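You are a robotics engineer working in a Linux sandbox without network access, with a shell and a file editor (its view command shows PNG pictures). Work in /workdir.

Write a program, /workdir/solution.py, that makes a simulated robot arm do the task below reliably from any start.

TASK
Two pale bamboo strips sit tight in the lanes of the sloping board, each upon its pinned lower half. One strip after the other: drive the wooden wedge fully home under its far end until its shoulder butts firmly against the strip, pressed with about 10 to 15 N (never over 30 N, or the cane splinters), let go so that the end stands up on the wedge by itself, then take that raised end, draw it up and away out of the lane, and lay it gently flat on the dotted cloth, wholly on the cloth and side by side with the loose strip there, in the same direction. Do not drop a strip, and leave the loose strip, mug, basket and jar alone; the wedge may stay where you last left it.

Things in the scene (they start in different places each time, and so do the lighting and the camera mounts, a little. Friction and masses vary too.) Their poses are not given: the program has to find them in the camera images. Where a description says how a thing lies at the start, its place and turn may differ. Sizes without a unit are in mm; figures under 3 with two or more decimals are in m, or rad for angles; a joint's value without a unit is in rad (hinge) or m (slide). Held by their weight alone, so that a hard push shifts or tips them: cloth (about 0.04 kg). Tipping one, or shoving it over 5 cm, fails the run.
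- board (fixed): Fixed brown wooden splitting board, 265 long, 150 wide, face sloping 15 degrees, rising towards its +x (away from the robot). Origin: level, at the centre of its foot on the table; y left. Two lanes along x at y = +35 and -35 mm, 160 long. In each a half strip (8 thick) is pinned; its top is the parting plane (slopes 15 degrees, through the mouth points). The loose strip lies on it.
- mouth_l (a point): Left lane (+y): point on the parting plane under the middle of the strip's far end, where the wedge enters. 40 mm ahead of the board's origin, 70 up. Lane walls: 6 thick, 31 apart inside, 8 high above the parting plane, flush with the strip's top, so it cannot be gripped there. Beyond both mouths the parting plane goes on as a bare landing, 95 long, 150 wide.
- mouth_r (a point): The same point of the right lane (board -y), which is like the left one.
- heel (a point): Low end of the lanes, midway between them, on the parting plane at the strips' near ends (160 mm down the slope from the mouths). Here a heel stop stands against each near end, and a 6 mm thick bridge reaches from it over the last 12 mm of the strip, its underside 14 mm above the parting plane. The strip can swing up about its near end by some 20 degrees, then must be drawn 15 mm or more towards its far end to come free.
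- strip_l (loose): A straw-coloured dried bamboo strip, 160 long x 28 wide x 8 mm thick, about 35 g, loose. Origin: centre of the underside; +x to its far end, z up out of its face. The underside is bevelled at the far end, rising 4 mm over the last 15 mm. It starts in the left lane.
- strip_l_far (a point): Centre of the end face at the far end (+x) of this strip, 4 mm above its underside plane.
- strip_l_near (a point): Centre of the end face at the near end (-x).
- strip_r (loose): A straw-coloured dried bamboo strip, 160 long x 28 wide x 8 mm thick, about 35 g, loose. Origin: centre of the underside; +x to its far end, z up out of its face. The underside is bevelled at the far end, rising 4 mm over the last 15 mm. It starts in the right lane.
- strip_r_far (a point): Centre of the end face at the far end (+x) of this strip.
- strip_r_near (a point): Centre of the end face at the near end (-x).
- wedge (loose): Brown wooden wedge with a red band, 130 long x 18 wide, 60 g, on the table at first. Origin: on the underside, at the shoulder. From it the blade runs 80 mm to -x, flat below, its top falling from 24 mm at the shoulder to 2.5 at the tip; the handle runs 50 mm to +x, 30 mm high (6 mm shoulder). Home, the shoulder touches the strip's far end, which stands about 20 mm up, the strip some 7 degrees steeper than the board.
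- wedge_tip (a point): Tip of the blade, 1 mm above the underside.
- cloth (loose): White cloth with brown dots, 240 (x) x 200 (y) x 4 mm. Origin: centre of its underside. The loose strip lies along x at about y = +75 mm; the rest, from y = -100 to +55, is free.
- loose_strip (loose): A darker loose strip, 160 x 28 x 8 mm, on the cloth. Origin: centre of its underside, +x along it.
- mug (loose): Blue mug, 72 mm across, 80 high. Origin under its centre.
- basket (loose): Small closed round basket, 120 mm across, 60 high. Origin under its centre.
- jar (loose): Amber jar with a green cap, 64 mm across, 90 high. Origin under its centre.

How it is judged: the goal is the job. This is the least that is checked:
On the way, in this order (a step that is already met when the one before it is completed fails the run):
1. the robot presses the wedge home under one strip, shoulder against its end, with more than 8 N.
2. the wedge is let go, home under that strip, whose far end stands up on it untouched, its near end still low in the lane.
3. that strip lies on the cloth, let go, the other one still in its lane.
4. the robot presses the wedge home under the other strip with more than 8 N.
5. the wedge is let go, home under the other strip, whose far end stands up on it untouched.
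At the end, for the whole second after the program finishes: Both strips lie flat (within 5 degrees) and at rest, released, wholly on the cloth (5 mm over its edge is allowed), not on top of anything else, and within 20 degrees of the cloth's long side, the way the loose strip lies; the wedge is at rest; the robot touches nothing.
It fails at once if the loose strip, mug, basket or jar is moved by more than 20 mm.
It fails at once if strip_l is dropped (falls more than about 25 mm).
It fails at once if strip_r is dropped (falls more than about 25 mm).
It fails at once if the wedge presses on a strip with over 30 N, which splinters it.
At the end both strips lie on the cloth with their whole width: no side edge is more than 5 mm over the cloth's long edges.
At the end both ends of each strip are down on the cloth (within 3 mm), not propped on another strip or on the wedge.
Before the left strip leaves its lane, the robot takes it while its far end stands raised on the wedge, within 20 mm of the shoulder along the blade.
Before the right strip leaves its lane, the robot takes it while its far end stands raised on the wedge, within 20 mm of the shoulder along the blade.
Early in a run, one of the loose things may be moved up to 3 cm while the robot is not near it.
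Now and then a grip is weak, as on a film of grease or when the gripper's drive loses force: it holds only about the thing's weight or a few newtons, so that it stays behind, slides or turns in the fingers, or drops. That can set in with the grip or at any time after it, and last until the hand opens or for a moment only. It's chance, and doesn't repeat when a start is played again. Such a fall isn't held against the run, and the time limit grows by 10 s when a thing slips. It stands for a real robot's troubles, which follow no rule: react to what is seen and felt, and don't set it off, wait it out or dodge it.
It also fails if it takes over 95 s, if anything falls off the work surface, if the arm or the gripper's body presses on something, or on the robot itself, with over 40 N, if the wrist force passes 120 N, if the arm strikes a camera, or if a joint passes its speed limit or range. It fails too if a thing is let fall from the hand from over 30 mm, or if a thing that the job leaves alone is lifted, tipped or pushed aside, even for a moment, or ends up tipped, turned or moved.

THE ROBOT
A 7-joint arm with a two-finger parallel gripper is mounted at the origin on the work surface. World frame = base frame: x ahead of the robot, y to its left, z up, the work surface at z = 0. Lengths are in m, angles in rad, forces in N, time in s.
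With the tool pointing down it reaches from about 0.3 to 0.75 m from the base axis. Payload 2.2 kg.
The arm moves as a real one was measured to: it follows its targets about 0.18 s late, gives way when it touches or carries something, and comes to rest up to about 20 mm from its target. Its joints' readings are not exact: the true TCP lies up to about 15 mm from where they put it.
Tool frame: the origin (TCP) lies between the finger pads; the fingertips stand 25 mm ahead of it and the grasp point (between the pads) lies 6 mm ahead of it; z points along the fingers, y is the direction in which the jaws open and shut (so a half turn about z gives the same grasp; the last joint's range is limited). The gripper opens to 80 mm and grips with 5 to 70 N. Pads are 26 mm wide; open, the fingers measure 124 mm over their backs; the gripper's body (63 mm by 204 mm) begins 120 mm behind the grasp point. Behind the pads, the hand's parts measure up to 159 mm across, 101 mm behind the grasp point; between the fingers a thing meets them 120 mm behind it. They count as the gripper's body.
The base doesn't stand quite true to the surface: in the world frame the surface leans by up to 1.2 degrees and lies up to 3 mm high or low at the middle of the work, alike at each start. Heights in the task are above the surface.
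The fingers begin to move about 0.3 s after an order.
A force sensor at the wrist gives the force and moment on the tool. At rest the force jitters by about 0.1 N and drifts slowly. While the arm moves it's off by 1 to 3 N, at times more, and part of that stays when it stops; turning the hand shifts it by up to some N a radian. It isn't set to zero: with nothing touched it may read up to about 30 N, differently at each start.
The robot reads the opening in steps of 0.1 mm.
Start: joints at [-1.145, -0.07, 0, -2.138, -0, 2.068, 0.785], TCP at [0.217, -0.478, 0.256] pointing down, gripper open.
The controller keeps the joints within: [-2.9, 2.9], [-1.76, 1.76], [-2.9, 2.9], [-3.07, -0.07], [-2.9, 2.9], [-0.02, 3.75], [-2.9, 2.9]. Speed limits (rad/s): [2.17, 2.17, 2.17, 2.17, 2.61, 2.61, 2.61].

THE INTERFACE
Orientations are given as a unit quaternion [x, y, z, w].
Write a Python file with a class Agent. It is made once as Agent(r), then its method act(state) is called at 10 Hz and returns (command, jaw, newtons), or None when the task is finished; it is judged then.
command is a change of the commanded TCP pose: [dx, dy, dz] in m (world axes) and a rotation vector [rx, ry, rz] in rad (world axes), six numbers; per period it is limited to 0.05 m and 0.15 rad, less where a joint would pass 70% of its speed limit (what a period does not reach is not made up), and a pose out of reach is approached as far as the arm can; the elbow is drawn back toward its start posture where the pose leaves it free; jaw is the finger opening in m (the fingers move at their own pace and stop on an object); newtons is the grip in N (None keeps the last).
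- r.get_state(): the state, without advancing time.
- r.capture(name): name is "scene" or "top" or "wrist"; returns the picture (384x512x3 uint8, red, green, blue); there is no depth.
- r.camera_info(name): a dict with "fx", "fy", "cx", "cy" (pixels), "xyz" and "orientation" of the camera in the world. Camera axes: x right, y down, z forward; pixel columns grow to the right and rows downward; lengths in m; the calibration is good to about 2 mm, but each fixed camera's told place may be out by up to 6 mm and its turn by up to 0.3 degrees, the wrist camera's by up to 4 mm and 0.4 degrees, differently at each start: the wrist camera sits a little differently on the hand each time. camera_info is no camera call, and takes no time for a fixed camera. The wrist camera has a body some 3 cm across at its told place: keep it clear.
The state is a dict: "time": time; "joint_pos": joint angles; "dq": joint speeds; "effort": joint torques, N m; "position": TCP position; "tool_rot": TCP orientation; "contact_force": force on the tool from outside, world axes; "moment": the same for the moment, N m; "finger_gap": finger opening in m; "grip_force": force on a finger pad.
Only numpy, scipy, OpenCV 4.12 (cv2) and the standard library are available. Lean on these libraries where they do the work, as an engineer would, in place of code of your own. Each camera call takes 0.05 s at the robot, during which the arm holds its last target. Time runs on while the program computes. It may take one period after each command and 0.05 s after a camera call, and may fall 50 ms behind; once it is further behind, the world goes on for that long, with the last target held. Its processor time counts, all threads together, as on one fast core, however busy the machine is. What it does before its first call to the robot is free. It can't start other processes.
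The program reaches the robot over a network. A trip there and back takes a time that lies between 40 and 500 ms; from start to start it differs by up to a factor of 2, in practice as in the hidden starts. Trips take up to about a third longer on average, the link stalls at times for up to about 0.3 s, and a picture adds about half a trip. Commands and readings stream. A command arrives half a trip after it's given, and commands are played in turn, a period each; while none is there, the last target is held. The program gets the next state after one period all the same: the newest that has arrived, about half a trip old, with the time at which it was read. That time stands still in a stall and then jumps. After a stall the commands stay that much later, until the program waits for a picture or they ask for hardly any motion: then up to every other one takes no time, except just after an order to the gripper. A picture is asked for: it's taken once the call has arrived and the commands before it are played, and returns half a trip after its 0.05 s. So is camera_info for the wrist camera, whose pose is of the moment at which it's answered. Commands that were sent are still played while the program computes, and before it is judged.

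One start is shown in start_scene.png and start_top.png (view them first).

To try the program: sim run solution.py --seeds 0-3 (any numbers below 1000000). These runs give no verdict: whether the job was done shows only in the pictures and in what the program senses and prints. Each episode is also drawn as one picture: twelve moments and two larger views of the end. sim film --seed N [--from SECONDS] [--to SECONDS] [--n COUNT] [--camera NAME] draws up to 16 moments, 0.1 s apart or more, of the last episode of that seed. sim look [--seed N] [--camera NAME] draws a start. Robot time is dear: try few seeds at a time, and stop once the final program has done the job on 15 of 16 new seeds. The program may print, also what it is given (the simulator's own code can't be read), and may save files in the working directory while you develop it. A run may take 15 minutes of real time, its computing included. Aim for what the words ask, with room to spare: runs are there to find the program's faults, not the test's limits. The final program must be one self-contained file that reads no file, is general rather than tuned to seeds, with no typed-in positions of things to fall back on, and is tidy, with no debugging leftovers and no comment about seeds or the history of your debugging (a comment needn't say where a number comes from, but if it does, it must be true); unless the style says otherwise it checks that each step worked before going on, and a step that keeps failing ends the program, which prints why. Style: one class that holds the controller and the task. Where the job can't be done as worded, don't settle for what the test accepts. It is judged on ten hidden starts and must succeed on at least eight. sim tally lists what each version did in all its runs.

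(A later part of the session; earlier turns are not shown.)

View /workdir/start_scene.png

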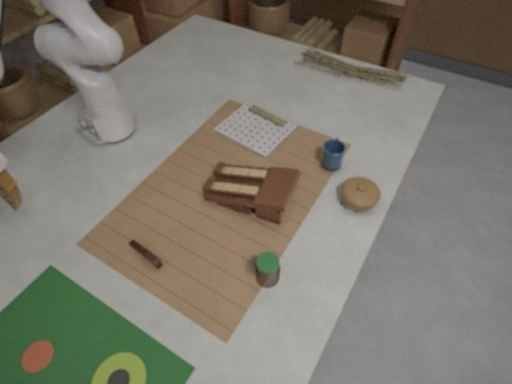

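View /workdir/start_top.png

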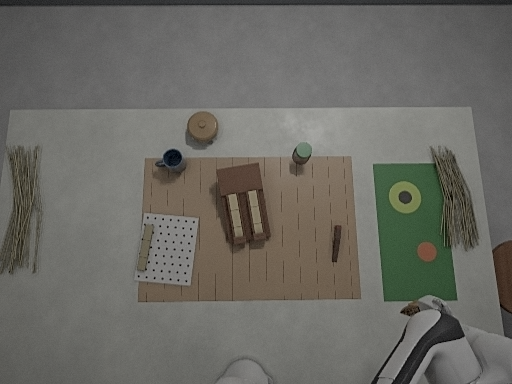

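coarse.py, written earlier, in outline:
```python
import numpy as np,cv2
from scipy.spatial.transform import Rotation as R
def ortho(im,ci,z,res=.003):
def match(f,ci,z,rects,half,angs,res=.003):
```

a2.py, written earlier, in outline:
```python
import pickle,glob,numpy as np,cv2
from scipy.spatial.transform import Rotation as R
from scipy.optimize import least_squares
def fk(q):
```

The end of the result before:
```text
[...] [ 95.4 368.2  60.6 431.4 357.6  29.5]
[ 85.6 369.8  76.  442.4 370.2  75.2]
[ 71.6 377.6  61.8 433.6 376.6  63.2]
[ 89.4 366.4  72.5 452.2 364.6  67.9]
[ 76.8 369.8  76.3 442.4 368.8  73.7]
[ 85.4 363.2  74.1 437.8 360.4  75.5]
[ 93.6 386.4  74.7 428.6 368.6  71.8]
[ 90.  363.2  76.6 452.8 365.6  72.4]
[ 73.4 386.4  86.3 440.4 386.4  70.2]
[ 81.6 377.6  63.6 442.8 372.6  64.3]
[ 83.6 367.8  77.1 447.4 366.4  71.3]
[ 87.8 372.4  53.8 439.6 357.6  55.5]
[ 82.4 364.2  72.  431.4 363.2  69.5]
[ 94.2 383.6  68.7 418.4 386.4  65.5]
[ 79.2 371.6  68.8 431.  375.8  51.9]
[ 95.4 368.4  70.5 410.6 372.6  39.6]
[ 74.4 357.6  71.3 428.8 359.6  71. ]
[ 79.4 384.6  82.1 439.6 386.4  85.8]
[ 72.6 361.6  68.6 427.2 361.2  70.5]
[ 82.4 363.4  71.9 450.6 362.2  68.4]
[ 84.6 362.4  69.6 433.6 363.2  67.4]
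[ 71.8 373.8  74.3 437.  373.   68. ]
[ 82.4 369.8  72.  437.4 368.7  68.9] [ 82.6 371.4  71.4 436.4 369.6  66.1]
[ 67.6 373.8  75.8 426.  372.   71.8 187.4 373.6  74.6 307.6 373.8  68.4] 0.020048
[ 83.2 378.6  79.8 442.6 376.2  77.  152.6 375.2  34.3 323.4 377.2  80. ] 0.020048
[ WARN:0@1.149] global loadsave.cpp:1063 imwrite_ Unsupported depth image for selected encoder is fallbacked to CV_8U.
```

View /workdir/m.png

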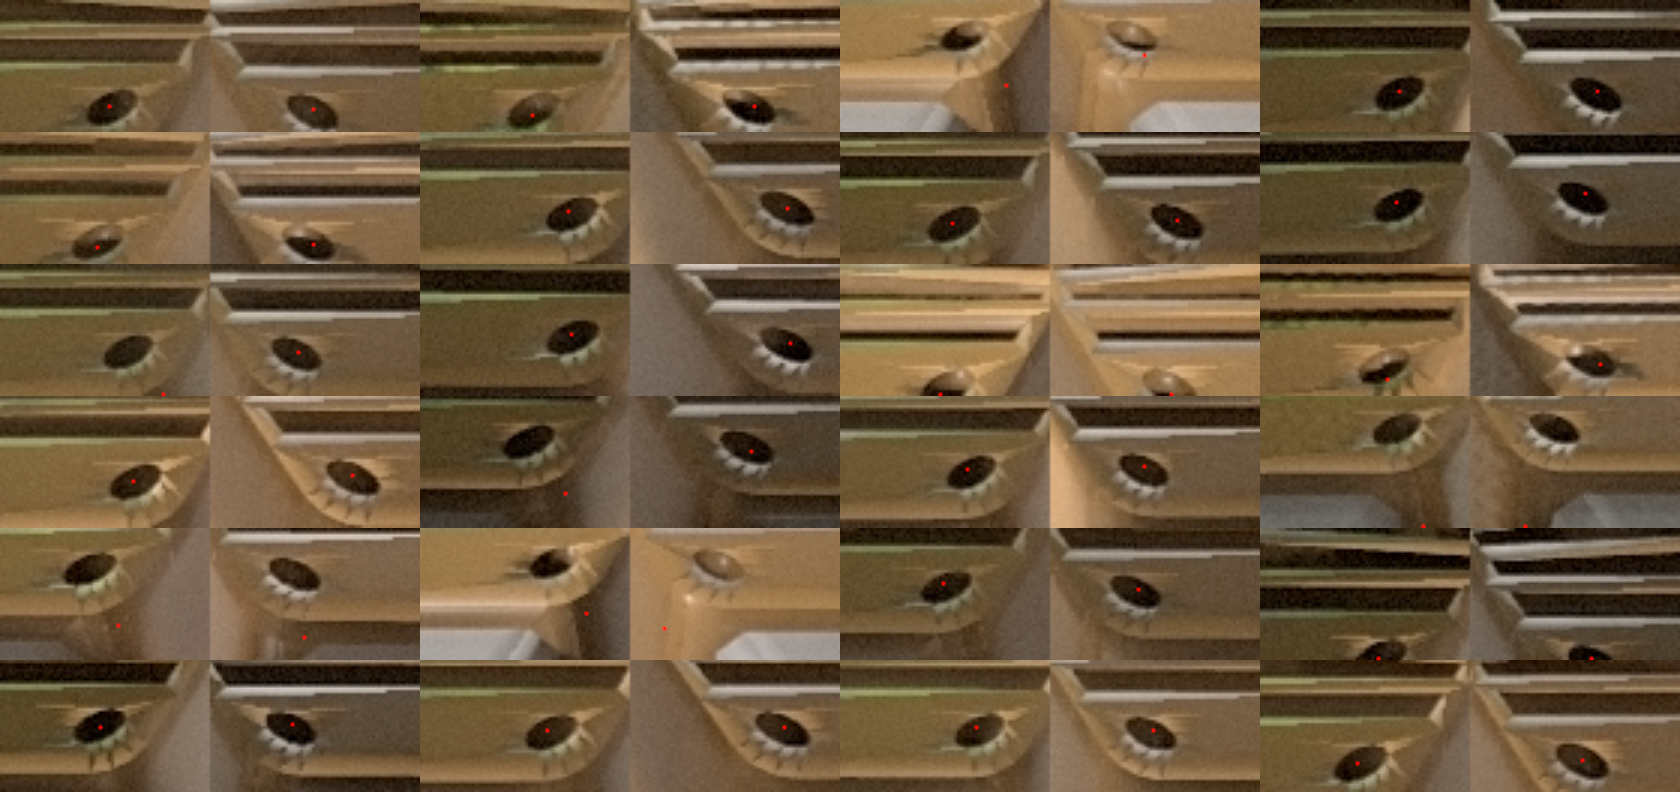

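```bash
cd /workdir; cat > vis.py <<'E'
import cv2
import numpy as np
from scipy.optimize import least_squares
from scipy.spatial.transform import Rotation

cv2.setNumThreads(1)
MM = 1e-3
DEG = np.pi / 180


# ---------------------------------------------------------------- poses (4x4 matrices)
def pose(x=0., y=0., z=0., yaw=0., rise=0., roll=0.):
    """Pose whose x axis heads along `yaw` and climbs by `rise`."""
    T = np.eye(4)
    T[:3, :3] = Rotation.from_euler('ZYX', [yaw, -rise, roll]).as_matrix()
    T[:3, 3] = x, y, z
    return T


def small(v):
    """Pose made of a shift and a rotation vector."""
    T = np.eye(4)
    T[:3, :3] = cv2.Rodrigues(np.array(v[3:], float))[0]
    T[:3, 3] = v[:3]
    return T


def minus(A, B):
    """Shift and rotation vector, in world axes, that lead from B to A."""
    return np.r_[A[:3, 3] - B[:3, 3], Rotation.from_matrix(A[:3, :3] @ B[:3, :3].T).as_rotvec()]


def plus(B, v):
    """The inverse of minus."""
    T = small(v)
    T[:3, :3] = T[:3, :3] @ B[:3, :3]
    T[:3, 3] += B[:3, 3]
    return T


def from_quat(xyz, quat):
    return small(np.r_[xyz, Rotation.from_quat(quat).as_rotvec()])


def apply(T, points):
    return np.asarray(points) @ T[:3, :3].T + T[:3, 3]


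def heading(T):
    return np.arctan2(T[1, 0], T[0, 0])


def climb(T):
    return np.arcsin(T[2, 0])


inv = np.linalg.inv


# ---------------------------------------------------------------- edge models
def edges(*lines, pitch=4):
    """Points along lines (start, end, direction of the brighter side), all given in mm.

    Each row holds a point, the line's direction and the direction of the brighter side."""
    rows = []
    for a, b, bright in lines:
        a, b = np.array(a, float), np.array(b, float)
        length = np.linalg.norm(b - a)
        count = max(7, int(length / pitch))
        rows += [np.r_[(a + (b - a) * (i + 1) / (count + 1)) * MM, (b - a) / length, bright]
                 for i in range(count)]
    return np.array(rows)


def project(view, points):
    """Pixels of world points."""
    p = apply(inv(view.pose), points)
    return p[..., :2] / np.maximum(p[..., 2:], 1e-3) * view.focal + view.centre


def sample(image, pixels):
    """Values of the image at a 2-D array of pixels; NaN outside it."""
    return cv2.remap(image, pixels.astype(np.float32), None, cv2.INTER_LINEAR,
                     borderValue=(np.nan,) * 4)


def search(view, image, model, guess, reach, turn, step=2.5 * MM):
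    """Best place for the model in its own xy plane, within `reach` and `turn` of the guess."""
    model = model[::max(1, len(model) // 60)]
    grid = np.arange(-round(reach / step), round(reach / step) + 1) * step
    shifts = np.stack(np.meshgrid(grid, grid, [0.]), -1).reshape(-1, 1, 3)
    best = (-np.inf, guess)
    for yaw in np.linspace(-turn, turn, 2 * round(turn / (2.5 * DEG)) + 1):
        T = guess @ pose(yaw=yaw)
        bright, dark = (sample(image, project(view, apply(T, model[:, :3] + side * model[:, 6:]) +
                                              shifts @ T[:3, :3].T)) for side in (step, -step))
        score = np.nan_to_num(np.clip(bright - dark, -.4, .4)).mean(1)
        if score.max() > best[0]:
            best = (score.max(), T @ pose(*shifts[score.argmax(), 0]))
    return best[1]


def fit(view, image, model, guess, slack, reaches=(6, 3, 2), contrast=.07):
    """Pull the model onto the image's edges. `slack` is the guess's uncertainty in its own axes.

    Returns the pose and the share of the visible model points that lie on an edge."""
    x = np.zeros(6)
    for reach in reaches:
        T = guess @ small(x * slack)
        at, along, aside = (project(view, apply(T, model[:, :3] + MM * d))
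                            for d in (0, model[:, 3:6], model[:, 6:]))
        normal = (along - at)[:, ::-1] * [1, -1]
        normal *= (np.sign((normal * (aside - at)).sum(1)) / np.hypot(*normal.T))[:, None]
        steps = np.arange(-reach - 1, reach + 1.01, .25)
        profile = sample(image, at[:, None] + steps[:, None] * normal[:, None])
        slope = profile[:, 8:] - profile[:, :-8]
        visible = np.isfinite(slope).all(1)
        slope = np.nan_to_num(slope)
        use = visible & (slope.max(1) > contrast)
        if use.sum() < 12:
            return guess, 0.
        slope, normal, points = slope[use], normal[use], model[use, :3]
        steps = steps[4:-4]
        weight = np.maximum(slope - .6 * slope.max(1, keepdims=True), 0)
        weight *= abs(steps - steps[slope.argmax(1), None]) <= 1.5
        found = at[use] + (weight @ steps / weight.sum(1))[:, None] * normal

        def misfit(v):
            return ((project(view, apply(guess @ small(v * slack), points)) - found) * normal).sum(1)

        def residuals(v):
            r = misfit(v) / (reach / 4)
            return np.r_[np.sign(r) * np.sqrt(np.log1p(r * r)) * reach / 4, v]

        x = least_squares(residuals, x, method='lm', xtol=1e-3, ftol=1e-4, max_nfev=100).x
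    return guess @ small(x * slack), (abs(misfit(x)) < 1).sum() / max(visible.sum(), len(model) / 3)
E
cat > a6.py <<'E'
from vis import *
import glob,pickle,time
from types import SimpleNamespace as NS
np.set_printoptions(precision=2,suppress=True,linewidth=200)
d=pickle.load(open(sorted(glob.glob('d/p0_*'))[0],'rb'));ci=d['wrist'][1];st=d['st']
M=inv(from_quat(st['position'],st['tool_rot']))@from_quat(ci['xyz'],ci['orientation'])
def V(P): return NS(pose=P,focal=np.array([ci['fx'],ci['fy']]),centre=np.array([ci['cx'],ci['cy']]))
def fingers(g,p):
    h=g/2;L=[]
    for s in(1,-1):
        L+=[((p[0],s*h,25),(-p[0],s*h,25),(0,-s,0)),((-p[0],s*h,25),(-p[1],s*h,-50),(0,-s,0)),((p[0],s*(h+p[2]),25),(p[1],s*(h+p[3]),-45),(0,s,0))]
    return edges(*L,pitch=2)
def draw(im,v,T,m,sc=3):
    o=cv2.resize(im,None,fx=sc,fy=sc,interpolation=cv2.INTER_CUBIC) if im.shape[0]==384 else im
    for u in project(v,apply(T,m[:,:3])): cv2.circle(o,tuple(np.round((u+.5)*sc-.5).astype(int).tolist()),1,(0,255,255),-1)
    return o
if __name__=='__main__':
  v=V(M@pose(0,0,0))
  ims=[cv2.imread(f)[...,::-1].copy() for f in sorted(glob.glob('lk/wrist*'))]
  G=[np.log(i[...,2].astype('f')+10) for i in ims]
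  sl=np.array([.003]*3+[.004]*3)
  def ev(p,n=24): return [fit(v,g,fingers(80.5,p),np.eye(4),sl,(14,6,3,2)) for g in G[:n]]
  p=np.array([11.5,13,1,22.])
  for it,stp in enumerate((2,1,.5,.25)):
    for k in (3,2,1,0):
        c=[p+np.eye(4)[k]*stp*j for j in(-2,-1,0,1,2)]
        def sc(q):
            r=ev(q);return np.mean([x[1] for x in r])-.03*np.linalg.norm(np.median([minus(x[0],np.eye(4))/sl for x in r],0))*3
        s=[sc(q) for q in c];p=c[np.argmax(s)]
    print(p,max(s))
  t=time.time();r=ev(p);print((time.time()-t)/24)
  for T,q in r: print(minus(T,np.eye(4))*1e3,q)
  cv2.imwrite('m.png',np.vstack([draw(ims[i],v,r[i][0],fingers(80.5,p))[600:] for i in (2,10,19)])[...,::-1])
E
python3 a6.py
```

View /workdir/m.png

```text
[11.5 13.   3.  26. ] 0.7292549084238104
[11.5 13.   3.  26. ] 0.7292549084238104
[12.  13.   2.5 26. ] 0.7327173385661407
[12.  13.   2.  25.5] 0.7434348607208032
0.015122493108113607
[-2.01  1.63  0.82 -1.15 -1.71  1.34] 0.8058823529411765
[-0.81  2.03 -1.75  0.48 -3.91 -3.28] 0.8117647058823529
[ 2.23  1.56  4.43 -1.02 -2.77  1.  ] 0.8529411764705882
[-0.87  3.47  1.06 -4.51 -1.29  0.6 ] 0.8
[-1.22  0.58 -0.47 -4.49 -1.76 -0.21] 0.7588235294117647
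[ 1.43  5.66  0.43  1.61 -2.3  -0.93] 0.8705882352941177
[ 1.07  2.36 -0.03  2.59 -0.94  0.18] 0.7941176470588235
[ 0.78  2.73  1.84  1.07 -1.86 -2.1 ] 0.8176470588235294
[-2.07  1.48  3.26 -0.72 -1.79  2.01] 0.8058823529411765
[ 1.8   5.57  0.02 -3.68 -3.6   3.64] 0.8235294117647058
[-1.68  2.24  0.13  0.38 -2.45  3.35] 0.8235294117647058
[-0.24  2.37 -0.78  1.74 -1.67 -4.44] 0.7411764705882353
[ 1.32  4.31 -0.28  0.56 -2.7  -1.14] 0.8941176470588236
[ 4.36  2.05 -1.11 -3.82 -1.87 -0.63] 0.8176470588235294
[-0.42  2.03  2.5   0.3  -1.84 -0.01] 0.8941176470588236
[ 2.5   1.64  4.47  0.3  -1.42  1.03] 0.8588235294117647
[ 4.03 -0.07  1.7  -0.79 -1.65  3.5 ] 0.8411764705882353
[ 2.35  2.14  4.16 -2.32 -2.57  2.28] 0.888235294117647
[ 1.11  0.65  1.99 -0.76 -2.8   2.23] 0.8764705882352941
[-3.22  2.79 -0.97 -3.46 -3.97  3.34] 0.8176470588235294
[ 1.4  -0.11  1.78 -0.79 -2.57  1.48] 0.8176470588235294
[ 3.14  4.38 -0.99 -0.2  -2.72 -0.55] 0.8705882352941177
[-0.45  2.65  3.2   0.36 -2.16  3.42] 0.8529411764705882
[ 0.13  1.65 -0.52 -0.28 -2.43  0.82] 0.8705882352941177
```

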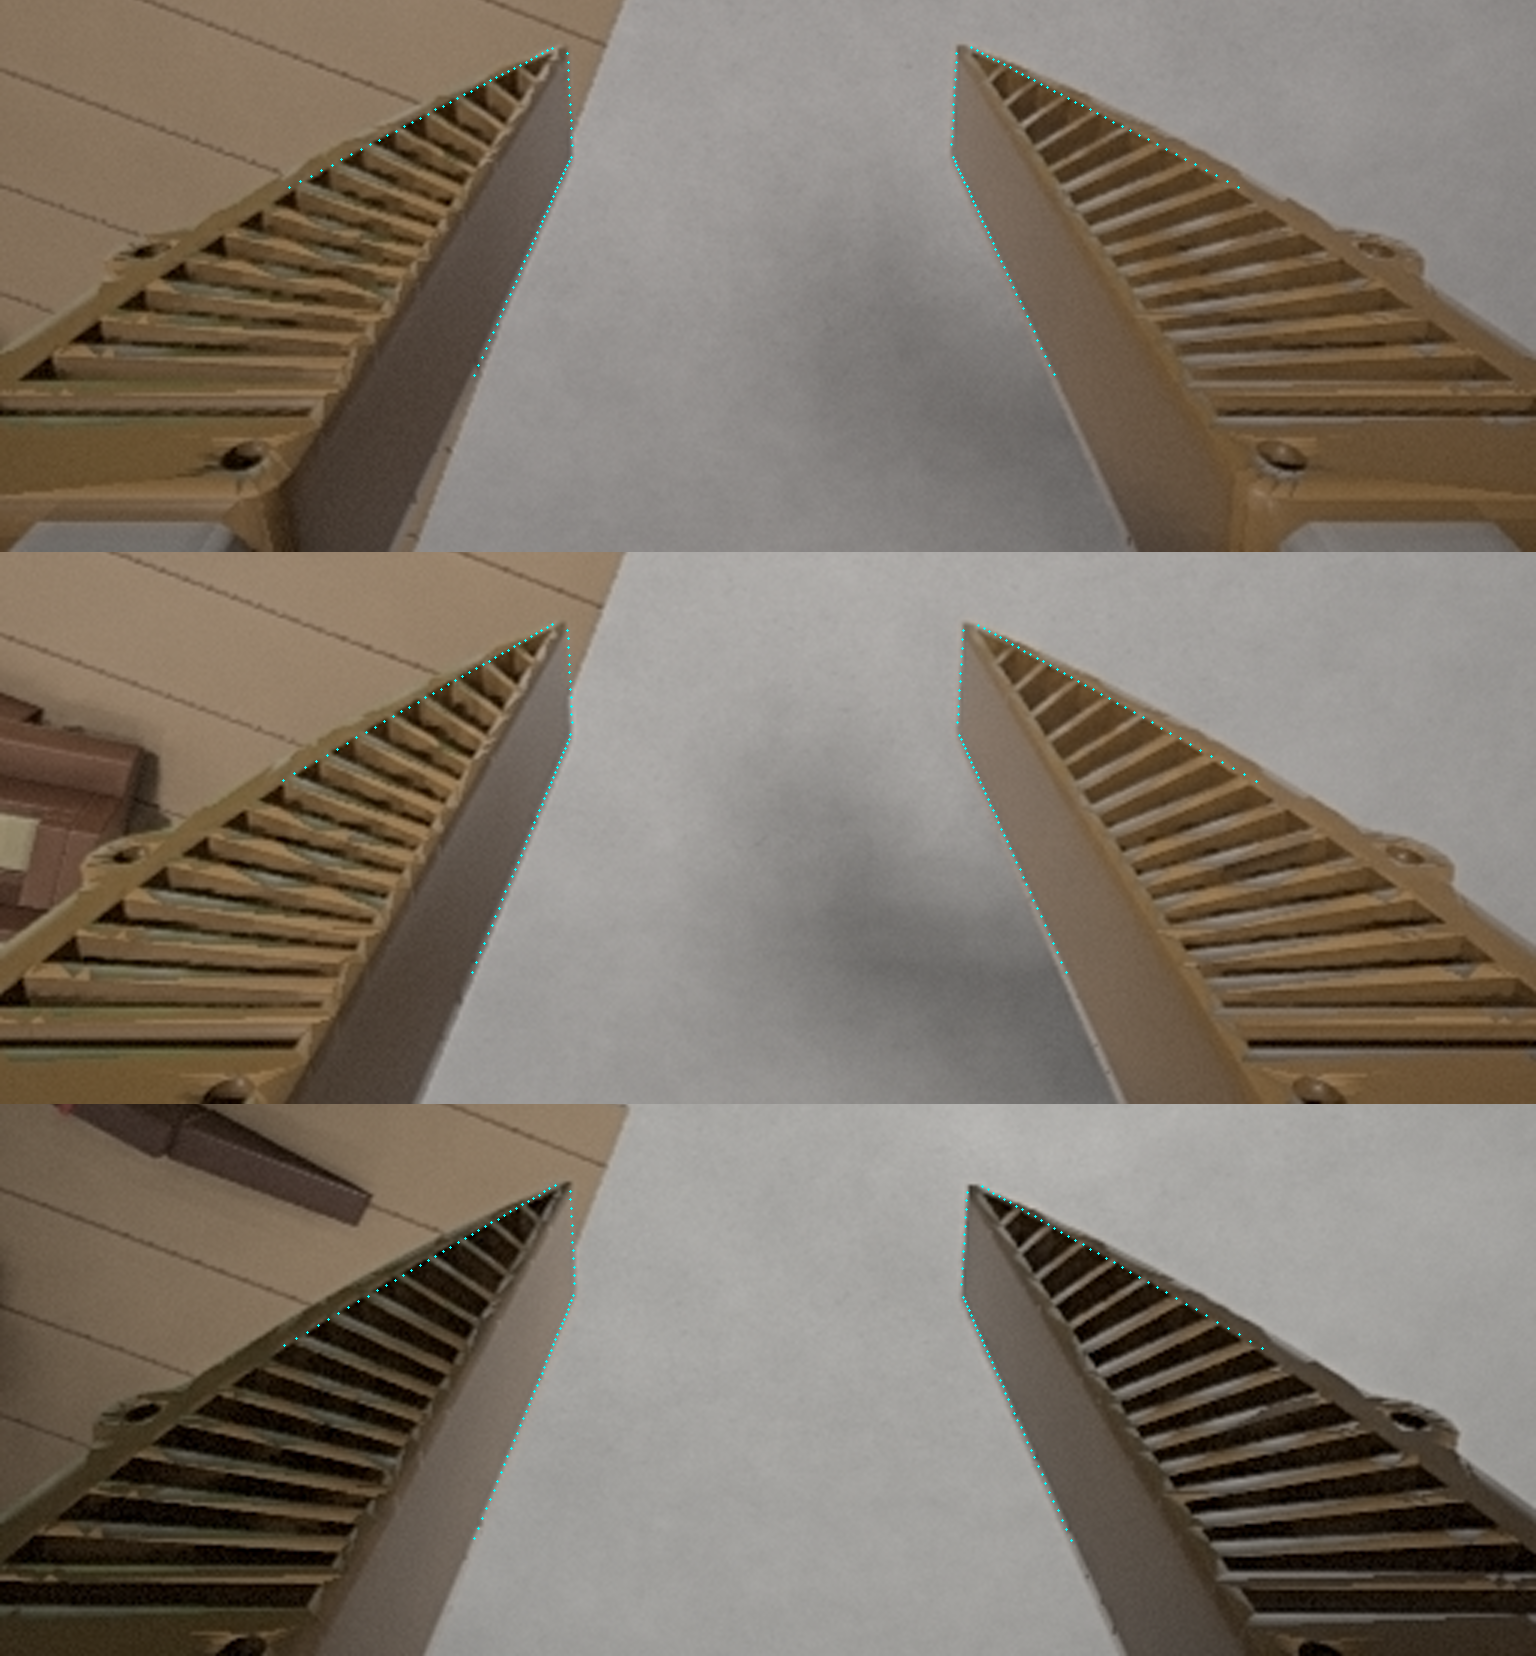

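```bash
cd /workdir; sed -i "s/G=\[np.log(i\[...,2\].astype('f')+10) for i in ims\]/G=[i[...,2].astype('f')\/np.float32(np.median(i[200:,220:290,2])) for i in ims]/; s/\[.003\]\*3+/[.004]*3+/; s/p=np.array(\[11.5,13,1,22.\])/p=np.array([12.5,13,2,27.])/; s/enumerate((2,1,.5,.25))/enumerate((1,.5,.25))/" a6.py; python3 a6.py | head -12
cat > a7.py <<'E'
from a6 import *
import sys
def mirror(*L):
    f=np.array([1,-1,1]);return [l for a in L for l in (a,[np.array(x)*f for x in a])]
BOARD=edges(*mirror(((0,21,8),(-140,21,8),(0,1,0)),((0,49,8),(-140,49,8),(0,-1,0)),((0,21,8),(0,49,8),(-1,0,0)),((0,75,0),(95,75,0),(0,1,0)),((95,0,0),(95,75,0),(1,0,0))))
WEDGE=edges(*mirror(((-80,9,2.5),(0,9,24),(0,1,0)),((0,9,30),(50,9,30),(0,1,0)),((50,0,30),(50,9,30),(1,0,0)),((-80,0,2.5),(-80,9,2.5),(-1,0,0))))
CLOTH=edges(*mirror(((-120,100,4),(120,100,4),(0,-1,0)),((120,0,4),(120,100,4),(-1,0,0)),((-120,0,4),(-120,100,4),(1,0,0))),pitch=8)
def mask(g,Mc,gap):
    g=g.copy();h=gap*500-1.5
    for s in(1,-1):
        P=np.array([[x,s*(h+t),z] for x in(-14.5,14.5) for t,z in((0,26),(5,26),(0,-100),(56,-100))])*MM
        cv2.fillConvexPoly(g,cv2.convexHull(project(V(Mc),P).astype(np.int32)),np.nan)
    return g
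from coarse import find
out=[]
for f in sorted(glob.glob('d/p1_*')):
    log,pics=pickle.load(open(f,'rb'))
    b,w,c=find(*pics[0][1:3])
    for i in (3,2,1):
        im=pics[i][1]
        F,q=fit(V(M),im[...,2].astype('f')/np.float32(np.median(im[200:,220:290,2])),fingers(pics[i][3]['finger_gap']*1e3,[12.5,13,2,27.5]),np.eye(4),np.array([.004]*6),(14,6,3,2));print('F',minus(F,np.eye(4))*1e3,q)
    Mc=inv(F)@M
    B=pose(*b[1:3],0,b[3])@pose(.04,0,.07,0,15*DEG);W=pose(*w[1:3],0,w[3])@pose(.015);C=pose(*c[1:3],0,c[3])
    for i,(n,im,ci2,st) in enumerate(pics):
        if n!='wrist' or i<2: continue
        Tt=from_quat(st['position'],st['tool_rot']);v=V(Tt@Mc)
        m,G,ch=(WEDGE,W,1) if i<4 else (BOARD,B,1) if i<len(pics)-1 else (CLOTH,C,2)
        g=mask(np.log(im[...,ch].astype('f')+30),Mc,st['finger_gap'])
        t=time.time();G1=search(v,g,m,G,.025,5*DEG);T,q=fit(v,g,m,G1,np.array([.01,.01,.01,.015,.015,.05]))
        print(i,minus(T,G)*([1e3]*3+[57.3]*3),'%.2f %.3f'%(q,time.time()-t),'tip',apply(inv(T)@Tt,[0,0,.025])*1e3)
        if i in(2,3,7,len(pics)-1): out.append(draw(im,v,T,m,2)[:,150:850])
cv2.imwrite('m.png',cv2.resize(np.vstack([np.hstack(out[:4]),np.hstack(out[4:])])[...,::-1],None,fx=.72,fy=.72,interpolation=cv2.INTER_AREA))
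E
python3 a7.py
```

View /workdir/m.png

```text
[12.5 13.   4.  25. ] 0.7212648228840249
[12.5 13.   4.  25. ] 0.7212648228840249
[12.5 13.   4.  25. ] 0.7212648228840249
0.015794754028320312
[-2.08  1.66  0.85 -1.11 -1.48  2.2 ] 0.8
[-0.79  1.9  -2.7   2.37 -3.34 -4.66] 0.7294117647058823
[ 2.04  1.63  4.44  0.59 -3.    1.72] 0.8058823529411765
[-0.91  3.38  0.35 -4.32 -1.29 -0.3 ] 0.7647058823529411
[-1.23  0.45 -1.6  -3.63 -1.42 -2.33] 0.7470588235294118
[ 1.43  5.73  0.23  1.51 -1.41 -0.4 ] 0.8176470588235294
[ 1.02  2.39 -0.34  3.1  -1.6  -0.44] 0.7647058823529411
[ 0.83  2.69  1.97  0.83 -0.99 -1.63] 0.7470588235294118
F [-0.72 -0.62  1.31  2.32 -4.02 -2.14] 0.6976744186046512
F [-0.69 -0.49  2.24 -0.   -4.36 -0.63] 0.6453488372093024
F [-0.99 -0.88  2.88 -3.3  -4.02  0.28] 0.6511627906976745
2 [  9.01 -14.58   6.23   0.02   0.19   3.16] 0.91 0.028 tip [-55.89  19.57  79.53]
3 [  8.56 -22.89   5.03   0.15  -0.08  -1.86] 0.47 0.033 tip [ 8.23 27.34 48.81]
4 [11.55 -7.78 10.9  -0.65 -0.7   2.73] 0.97 0.024 tip [-74.17  12.11  88.06]
7 [11.74 -9.61  9.7  -0.53 -0.75  2.74] 0.94 0.026 tip [-16.66  14.68  49.8 ]
8 [ 11.68 -10.22   9.47  -0.72  -0.78   2.71] 0.96 0.026 tip [-0.4  11.   46.38]
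9 [11.6  -9.89  9.43 -0.76 -0.76  2.73] 0.98 0.024 tip [-5.49 11.24 43.6 ]
10 [12.3  -9.65  9.69 -0.53 -0.77  2.74] 0.98 0.025 tip [-3.31 27.17 42.86]
11 [11.76 -9.76  9.45 -0.68 -0.73  2.74] 0.97 0.024 tip [-5.17 14.18 43.38]
12 [ 12.06 -10.22   9.57  -0.7   -0.84   2.7 ] 0.97 0.024 tip [-0.41 14.32 56.94]
13 [11.89 -9.73  9.58 -0.6  -0.77  2.74] 0.95 0.024 tip [-9.81 15.59 50.74]
14 [ 11.7  -11.86   8.93  -0.34  -0.49   2.74] 0.93 0.025 tip [40.73 12.42 19.18]
15 [ 11.18 -11.42   8.33  -0.25  -0.48   2.77] 0.95 0.024 tip [35.66 12.16 -2.94]
16 [15.6  -8.31  9.8   0.06 -0.6   1.65] 0.77 0.031 tip [42.96  1.47 81.5 ]
F [-1.59  3.17 -0.1   4.21 -2.7  -4.11] 0.7325581395348837
F [-1.24  3.23  0.18  3.6  -3.83 -3.52] 0.7151162790697675
F [-1.62  3.4   0.03  5.83 -0.97 -2.58] 0.7209302325581395
2 [ 4.6  -7.22  2.46 -0.05  0.36  5.5 ] 0.75 0.030 tip [-58.87  11.78  79.97]
3 [ 3.17 -8.35  1.55 -0.22  0.1   4.97] 0.88 0.028 tip [16.56  4.3  50.3 ]
4 [ 7.77  2.06  8.48 -1.06 -0.48  3.2 ] 0.96 0.024 tip [-68.96   2.5   82.84]
7 [ 6.78  0.05  6.94 -1.06 -0.31  3.24] 0.93 0.026 tip [-13.69  -0.55  51.26]
8 [ 6.75 -0.51  6.64 -1.07 -0.36  3.21] 0.93 0.024 tip [ 3.01  1.17 47.99]
9 [ 6.6  -0.19  6.68 -1.   -0.28  3.24] 0.93 0.023 tip [-1.77 -1.01 45.  ]
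10 [ 7.23  0.07  6.87 -0.9  -0.37  3.23] 0.95 0.025 tip [-4.09 13.77 45.38]
11 [ 6.65 -0.04  6.67 -0.96 -0.29  3.23] 0.93 0.026 tip [-2.28  0.75 44.96]
12 [ 6.85 -0.53  6.78 -1.06 -0.31  3.21] 0.92 0.024 tip [ 1.8   0.54 58.84]
13 [ 6.8  -0.04  6.73 -1.02 -0.32  3.22] 0.92 0.024 tip [-7.38 -0.55 52.55]
14 [10.1  21.88  3.77 -0.78  0.17  2.92] 0.40 0.028 tip [ 43.44 -24.95  23.81]
15 [ 3.82 -9.54  7.54 -0.87  0.3   3.11] 0.57 0.024 tip [38.71  6.21 -2.25]
16 [ 5.41 -1.11  6.98  0.1  -0.57  2.05] 0.78 0.031 tip [55.02 -4.4  84.15]
```

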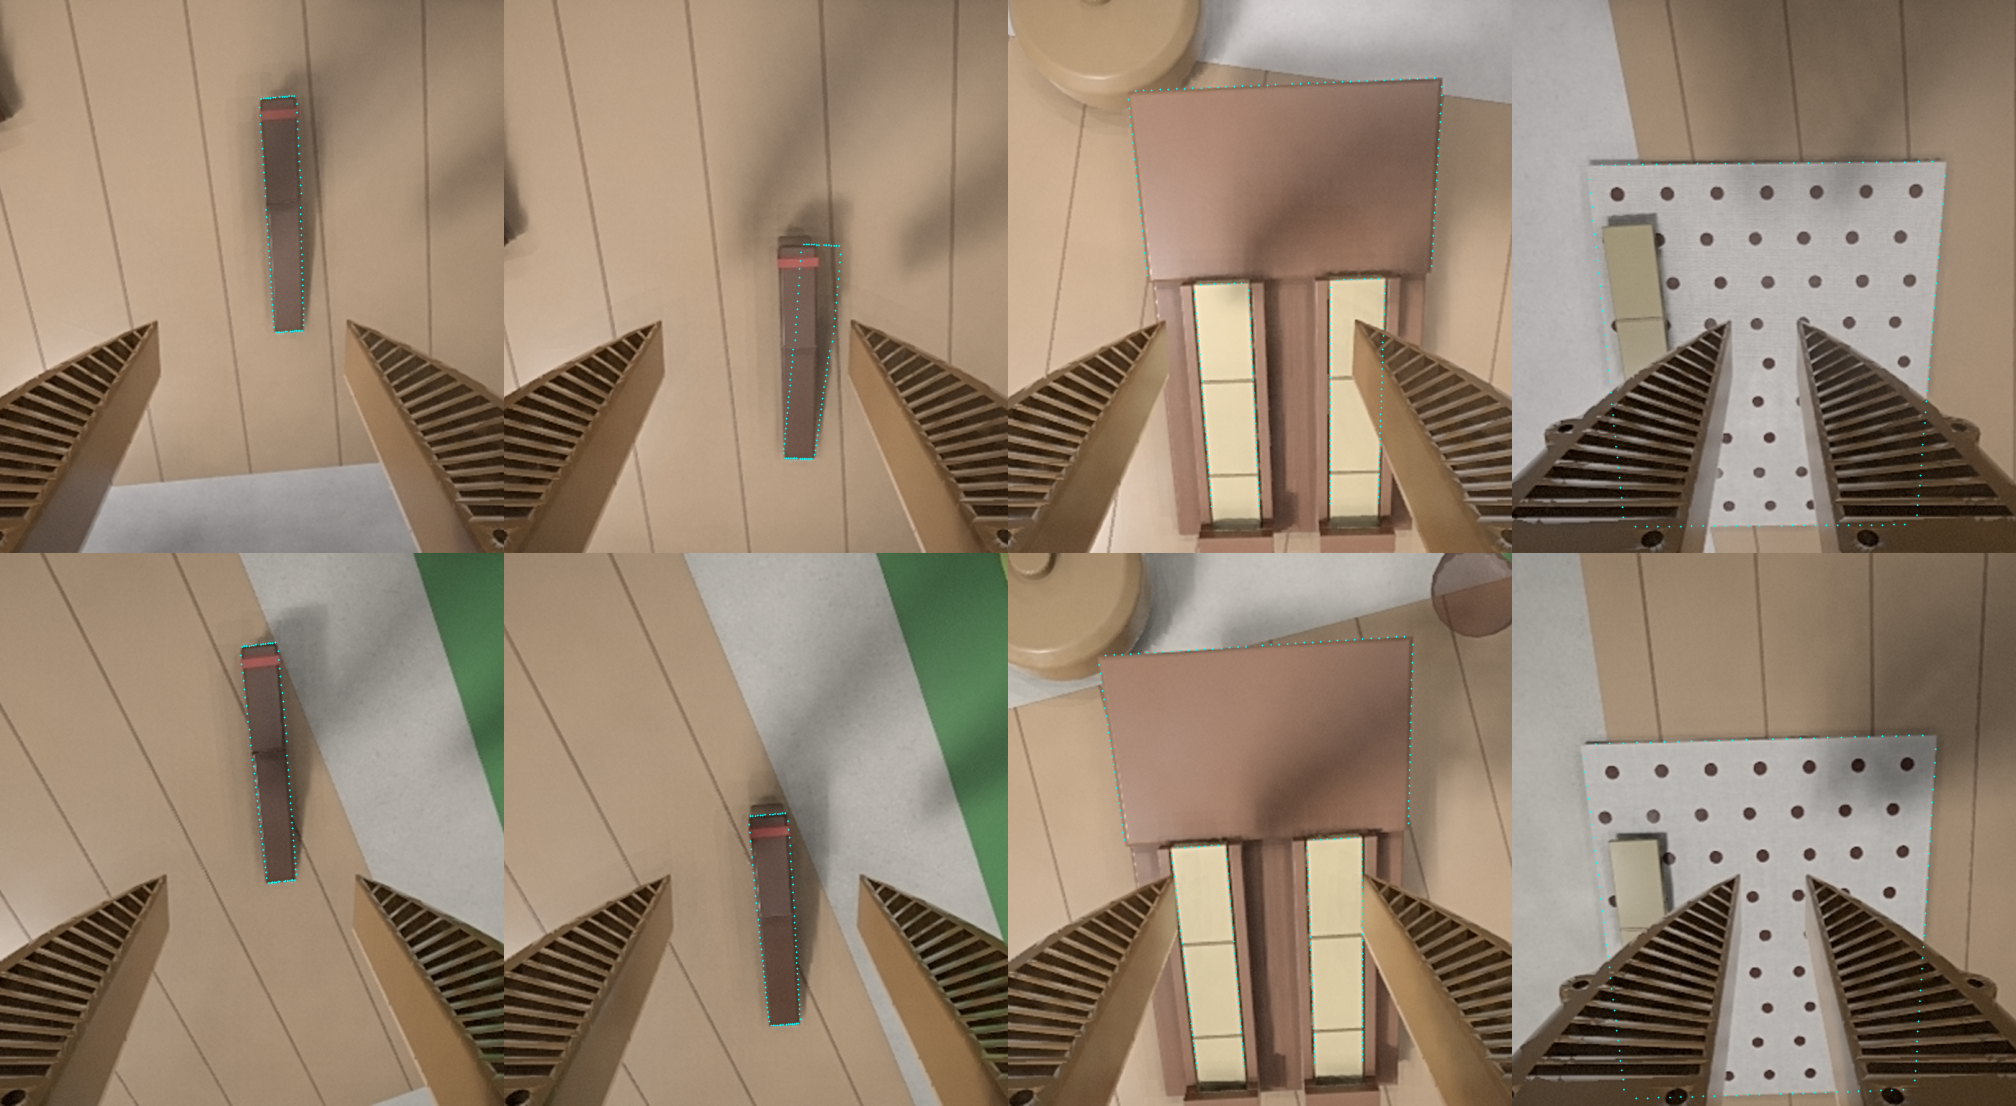

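```bash
cd /workdir; cat > a8.py <<'E'
from a2 import *
from vis import *
import sys
L=[pickle.load(open(f,'rb'))[0] for f in sorted(glob.glob('d/p1_*'))]
st=L[0][0][0];OFF=inv(fk(st['joint_pos'])[0])@from_quat(st['position'],st['tool_rot'])
Q0=np.array([-1.145,-.07,0,-2.138,0,2.068,.785])
def ik(q,T,g):
    for it in range(3):
        A=fk(q)[0]@OFF;J=jac(q,A[:3,3]);P=np.linalg.pinv(J)
        q=q+P@minus(T,A)+(g if it==0 else 0)*(np.eye(7)-P@J)@(Q0-q)
    return q
for log in L:
  d0=minus(fk(Q0)[0]@OFF,from_quat(log[0][0]['position'],log[0][0]['tool_rot']))
  t=np.array([l[0]['time'] for l in log]);Q=np.array([l[0]['joint_pos'] for l in log]);tc=np.r_[t[1:]-.1,t[-1]]
  ok=np.array([np.linalg.norm(l[0]['contact_force']-log[0][0]['contact_force'])<3 for l in log]);ok[300:345]=0
  for g in (.05,.1,.2):
    q=Q0;C=[]
    for l in log: q=ik(q,plus(from_quat(l[1],l[2]),d0),g);C.append(q)
    C=np.array(C);tt=np.arange(0,t[-1],.02);Cp=np.vstack([Q0,C[:-1]])
    tk=np.c_[tc,tc+.085].ravel();Ck=np.stack([Cp,C],1).reshape(-1,7);tk=np.maximum.accumulate(tk)
    print('g',g)
    for j in range(7):
        def f(p):
            c=np.interp(tt-p[3],tk,Ck[:,j])+p[2];x=Q[0,j];o=[]
            for u in c.tolist():
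                e=u-x;x+=(e-max(-p[0],min(p[0],e)))*min(1,.02/p[1]);o.append(x)
            return (np.interp(t,tt,o)-Q[:,j])[ok]
        r=least_squares(f,[.012,.1,0,.15],loss='soft_l1',f_scale=.002,x_scale=[.01,.1,.01,.1]);print('  ',j,r.x*1e3,'%.1f'%(np.median(abs(r.fun))*1e3))
E
python3 a8.py
```

```text
g 0.05
   0 [   0.  3833.1  540.5 -170. ] 22.1
   1 [ 43.5 104.5  -4.2 148.3] 4.4
   2 [  503.3   605.3  -117.3 -1201.9] 45.2
   3 [ 22.   60.4  -9.  255. ] 4.8
   4 [240.1 170.5 178.7 -52.5] 0.3
   5 [ 25.7  19.9  22.6 262.9] 1.7
   6 [123.8 164.3 -58.1  15. ] 5.5
g 0.1
   0 [ -26.  3887.3  567.6 -268.3] 23.1
   1 [ 43.5 107.3  -4.4 145.8] 4.0
   2 [ 317.3 -242.  -248.2 -484.5] 45.2
   3 [ 22.   60.6  -9.  255. ] 4.7
   4 [258.4 171.2 197.7 -50. ] 0.3
   5 [ 25.5   3.9  22.4 263. ] 1.7
   6 [124.1 163.5 -58.2  15. ] 5.5
g 0.2
   0 [  43.4 3778.8  583.  -165. ] 24.0
   1 [ 43.2 109.   -4.6 145.6] 3.7
   2 [   10.6    33.9  -450.9 -3195.7] 49.0
   3 [ 22.   60.7  -9.  255. ] 4.6
   4 [276.9   2.6 212.1  58.9] 0.3
   5 [ 24.6 120.5  22.1 171.7] 1.7
   6 [124.2 181.3 -58.1  -5. ] 5.2
g 0.05
   0 [  44.5    5.3  465.7 3380. ] 16.3
   1 [ 21.3 171.1 -15.1 165. ] 2.7
   2 [ -125.1     6.   -247.7 -1396.7] 51.3
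   3 [ 23.2 131.  -12.4 230.3] 3.5
   4 [  125.2    13.8    80.5 -1828.3] 4.7
   5 [ 25.7  63.4  22.8 258.8] 5.8
   6 [ 68.3  38.6 -81.1  20. ] 6.1
g 0.1
   0 [ 157.  3658.3  605.5 -191.7] 37.8
   1 [ 20.1 180.9 -14.2 163.3] 2.6
   2 [    1.2  6797.8  -393.4 -8363.3] 30.5
   3 [ 23.1 130.6 -12.3 231.1] 3.4
   4 [  233.5   844.3   -42.4 -3140.3] 4.7
   5 [ 25.2  79.   22.3 245. ] 5.8
   6 [ 68.2  45.3 -81.3  13.3] 7.7
g 0.2
   0 [  -0.6 3768.4  452.  -251.7] 36.7
   1 [ 19.5 159.5 -13.8 183.3] 2.9
   2 [ -154.6  6625.9  -235.4 -8283.3] 32.0
   3 [ 23.  130.3 -12.2 231.7] 3.5
   4 [   80.4   709.7   109.5 -3120. ] 4.5
   5 [ 25.   69.3  22.1 253.5] 5.5
   6 [ 68.3   4.5 -81.3  39.3] 9.1
/workdir/a8.py:26: RuntimeWarning: overflow encountered in scalar add
  e=u-x;x+=(e-max(-p[0],min(p[0],e)))*min(1,.02/p[1]);o.append(x)
/workdir/a8.py:26: RuntimeWarning: overflow encountered in scalar multiply
  e=u-x;x+=(e-max(-p[0],min(p[0],e)))*min(1,.02/p[1]);o.append(x)
scipy/optimize/_lsq/least_squares.py:235: RuntimeWarning: overflow encountered in square
  z = (f / f_scale) ** 2
```

```bash
cd /workdir; sed -i "s/for g in (.05,.1,.2)/for g in (0,)/; s/q=ik(q,plus(from_quat(l\[1\],l\[2\]),d0),g)/q=ik(l[0]['joint_pos'],from_quat(l[1],l[2]),g)/; s/ok\[300:345\]=0/ok[270:345]=0/" a8.py; python3 a8.py; python3 - <<'E'
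import sys;sys.path.insert(0,'/workdir')
from a2 import *
from vis import *
for f in sorted(glob.glob('d/p1_*')):
  log,pics=pickle.load(open(f,'rb'));print()
  for i in range(5,len(log)-1):
    if i in (34,54,92,112,133,154,175,196,217,238,258,280,len(log)-2,126,147,168,189,210,231):
        st=log[i][0];print(i,np.linalg.pinv(jac(st['joint_pos'],st['position']))@minus(from_quat(*log[i-3][1:3]),from_quat(st['position'],st['tool_rot']))*1e3,(st['joint_pos']-log[i-8][0]['joint_pos'])*1e3,st['moment']*1e3)
E
```

```text
g 0
   0 [  9.1  38.3   2.9 118.3] 1.8
   1 [ 19.6 140.5   7.3 200. ] 1.8
   2 [ 18.7   8.8 -15.3  92.3] 2.6
   3 [ 20.9  28.1  -5.5 289.9] 3.5
   4 [ 27.    5.4   7.3 181.4] 0.0
   5 [ 15.1  54.7  12.5 240. ] 1.0
   6 [ 28.4 248.5  -5.7  71.7] 0.2
g 0
   0 [ -4.3  69.2  12.6 191.7] 4.8
   1 [ 19.2 119.5   6.6 243.3] 1.3
   2 [ 11.9  70.5 -16.7 120. ] 2.2
   3 [ 23.3 121.5  -5.1 240. ] 2.6
   4 [ 25.8   0.5   4.6 188.3] 0.7
   5 [ 17.1  75.9  11.9 246.7] 2.2
   6 [ 25.1  98.   -3.1 180. ] 3.7

34 [ -0.8   4.   -2.1  -0.7   0.2  13.1 -20.6] [ 45.   -0.  -45.2  -0.    0.    0.   -0.1] [-42.6  51.5 -56.1]
54 [  6.6  12.1  -5.7  19.5 -21.6  -1.2  30.6] [ 29.3  25.4 -27.1  24.3  -0.7   0.    3.1] [-62.8  59.2 -55.7]
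92 [ 1.3 -0.7  1.9 -5.8  6.  16.  19.1] [ 47.   -0.  -46.8  -0.    0.   -0.   -0. ] [-110.4  546.7  -69.3]
112 [  8.4  10.8  -7.9  22.2 -23.8  -6.8  34.7] [ 19.7  24.5 -18.8  26.   -1.1  -0.    1.6] [-124.1  543.6  -60.2]
126 [  8.3  16.2  -8.   31.1 -20.7 -19.3  32.7] [ 11.1  21.  -11.   26.8  -0.   -0.   -0. ] [-110.5  570.2  -58.5]
133 [  8.4  12.7  -8.2  29.1 -19.3 -24.1  31.9] [ 8.  16.2 -8.1 20.4 -0.   0.   0. ] [-123.9  582.3  -64.8]
147 [  6.6 -15.3  -5.9  -9.8 -12.4 -11.7  26.8] [ 4.1 -0.  -4.1 -1.8  0.  -0.  -0. ] [-113.2  575.4  -64.6]
154 [  5.9 -25.5  -5.1 -18.1 -10.   -7.2  25. ] [ 3.5 -0.  -3.6 -7.6  0.  -0.   0. ] [-118.5  547.   -71.6]
168 [  9.1 -25.1  -7.8 -17.9 -18.   -5.9  33.8] [14.4 -0.  -0.4 -0.   0.  -0.  15.2] [-115.2  556.2  -68.8]
175 [  9.1 -24.8  -8.8 -17.6 -20.7  -5.6  33.9] [11.2 -0.  -1.7 -0.   0.  -0.  10.9] [-132.4  546.2  -72.9]
189 [  0.  -25.5  -4.1 -18.   -7.1  -7.    4.5] [  0.    0.  -10.4   0.   -0.    0.   -0. ] [-108.2  553.3  -67.7]
196 [ -2.9 -25.6  -2.1 -17.9  -2.2  -7.6  -6.1] [ 0. -0. -7. -0. -0.  0. -0.] [-113.5  547.8  -66.1]
210 [ -2.6 -27.6  -3.1 -11.4  -4.7 -26.7  -3.3] [  0.  -14.6  -0.    0.    0.   -6.6  -0. ] [-110.4  570.4  -74.4]
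217 [ -2.3 -24.5  -3.3  -8.6  -5.6 -26.5  -2.3] [ -0.  -12.   -0.3   0.    0.  -11.8   0. ] [-116.4  572.9  -66.3]
231 [-2.5 -5.6 -2.3 -5.2 -3.1 -0.9 -5.2] [ 0.   0.  -0.  -9.8  0.  -0.  -0. ] [-101.8  551.5  -57. ]
238 [-2.6 -1.  -2.  -3.5 -2.2  8.4 -6.2] [ 0.   2.4 -0.  -5.3  0.  -0.  -0. ] [-112.2  544.4  -68.4]
258 [ 10.1   9.5  -9.1  29.4 -16.3 -31.7  21.4] [ 2.7 44.2  0.  52.  -0.  -1.7  0. ] [-111.8  594.   -63.4]
280 [ 11.   16.6  -7.9  25.7 -12.6   2.4  19.3] [ 0.  21.1  0.2 10.1 -0.6  2.1 -0. ] [-123.5  534.3  -55.8]
342 [  3.3  13.1  -0.9  32.8   4.9 -31.8  17.9] [ 21.3  13.9  -3.   15.8   0.  -11.9  31.1] [ 12.1  48.7 -58. ]

34 [ -5.1  11.    3.4  21.1   5.2  -2.5 -22.1] [ 38.   -0.  -39.2   1.2  -0.    0.   -4.6] [ 86.2 -11.4  14.6]
54 [ -2.9  11.3   3.5  31.5   9.2 -32.9  -2. ] [ 19.5  30.7 -18.5  43.2   9.3 -12.3  -0. ] [120.3  14.9  12.5]
92 [  1.4 -24.9  -1.2 -20.3 -20.9  11.3  29.1] [ 49.4   0.  -48.7   0.   -0.    0.3  -0. ] [169.9 511.8  46.8]
112 [  5.2  10.3  -5.2  23.4 -13.9 -11.   14.4] [ 26.8  32.  -27.5  34.5  -0.   -0.    0. ] [201.  533.1  42. ]
126 [  2.5  16.5  -1.7  33.6  -2.5 -23.9   6.9] [ 16.2  20.7 -15.5  27.    0.    0.    0. ] [196.3 570.6  52.5]
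133 [  1.1  12.4  -0.2  30.6   2.  -28.8   3.9] [ 12.7  16.9 -12.4  21.7   0.   -0.   -0. ] [207.7 586.5  55. ]
147 [ -1.3 -15.8   1.9 -10.2   7.1 -14.9  -0. ] [ 6.2  0.  -7.  -1.  -0.  -0.   0. ] [216.5 562.6  43.3]
154 [ -1.9 -26.    2.5 -18.2   8.5  -9.8  -1.1] [ 4.7  0.  -5.3 -8.  -0.   0.  -0. ] [204.4 570.5  44.5]
168 [  4.4 -27.2  -1.5 -19.2   2.8 -10.6  21.9] [14.2 -0.  -1.8 -0.4 -0.  -0.   0.3] [217.8 561.1  49.5]
175 [  4.1 -27.5  -2.8 -19.3   0.8 -11.   22.2] [11.9  0.  -2.2 -0.3 -0.  -0.   8.4] [223.5 545.5  57.2]
189 [ -5.8 -26.5   2.9 -18.4  14.1  -9.7  -6.3] [  0.    0.  -10.4  -0.   -0.   -0.    0. ] [246.4 543.2  51.3]
196 [ -9.  -26.    5.3 -17.8  18.9  -9.3 -16.7] [ 0.   0.  -7.2 -0.  -0.  -0.  -0. ] [248.3 550.1  60.9]
210 [ -9.  -29.6   6.  -11.4  21.4 -27.7 -19.6] [ -0.  -12.5  -0.   -0.    0.1  -6.6  -0. ] [241.1 562.   54.7]
217 [ -8.7 -24.6   5.8  -8.6  21.9 -25.6 -20.6] [ -0.  -11.4   0.    0.    0.4 -11.4   0. ] [238.6 578.6  64.3]
231 [ -8.4  -5.6   4.8  -5.7  19.4  -0.  -17.7] [-0.   0.  -0.  -9.4  0.   0.   0. ] [247.7 553.8  40.3]
238 [ -8.3  -1.5   4.5  -3.8  18.4   9.  -16.6] [ 0.   2.7 -0.  -5.6  0.  -0.   0. ] [243.8 510.3  49.7]
258 [-16.5  11.1  12.5  31.1  20.3 -30.8 -33. ] [-2.5 39.1  0.  52.4  3.9 -7.9 -5.6] [246.9 586.7  55.9]
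280 [-16.8  20.2  12.1  27.8  16.8   3.8 -30.2] [ 0.  20.1 -0.6 10.4  0.6  0.  -0.4] [252.4 527.6  43.2]
344 [  0.    8.    2.4  24.2  13.8 -28.    9. ] [ 36.7   6.1 -10.2  -0.    6.2  -5.   16.8] [113.9 -10.1  -3.7]
/workdir/a8.py:26: RuntimeWarning: overflow encountered in scalar multiply
  e=u-x;x+=(e-max(-p[0],min(p[0],e)))*min(1,.02/p[1]);o.append(x)
scipy/optimize/_lsq/least_squares.py:235: RuntimeWarning: overflow encountered in square
  z = (f / f_scale) ** 2
/workdir/a8.py:26: RuntimeWarning: overflow encountered in scalar add
  e=u-x;x+=(e-max(-p[0],min(p[0],e)))*min(1,.02/p[1]);o.append(x)
```

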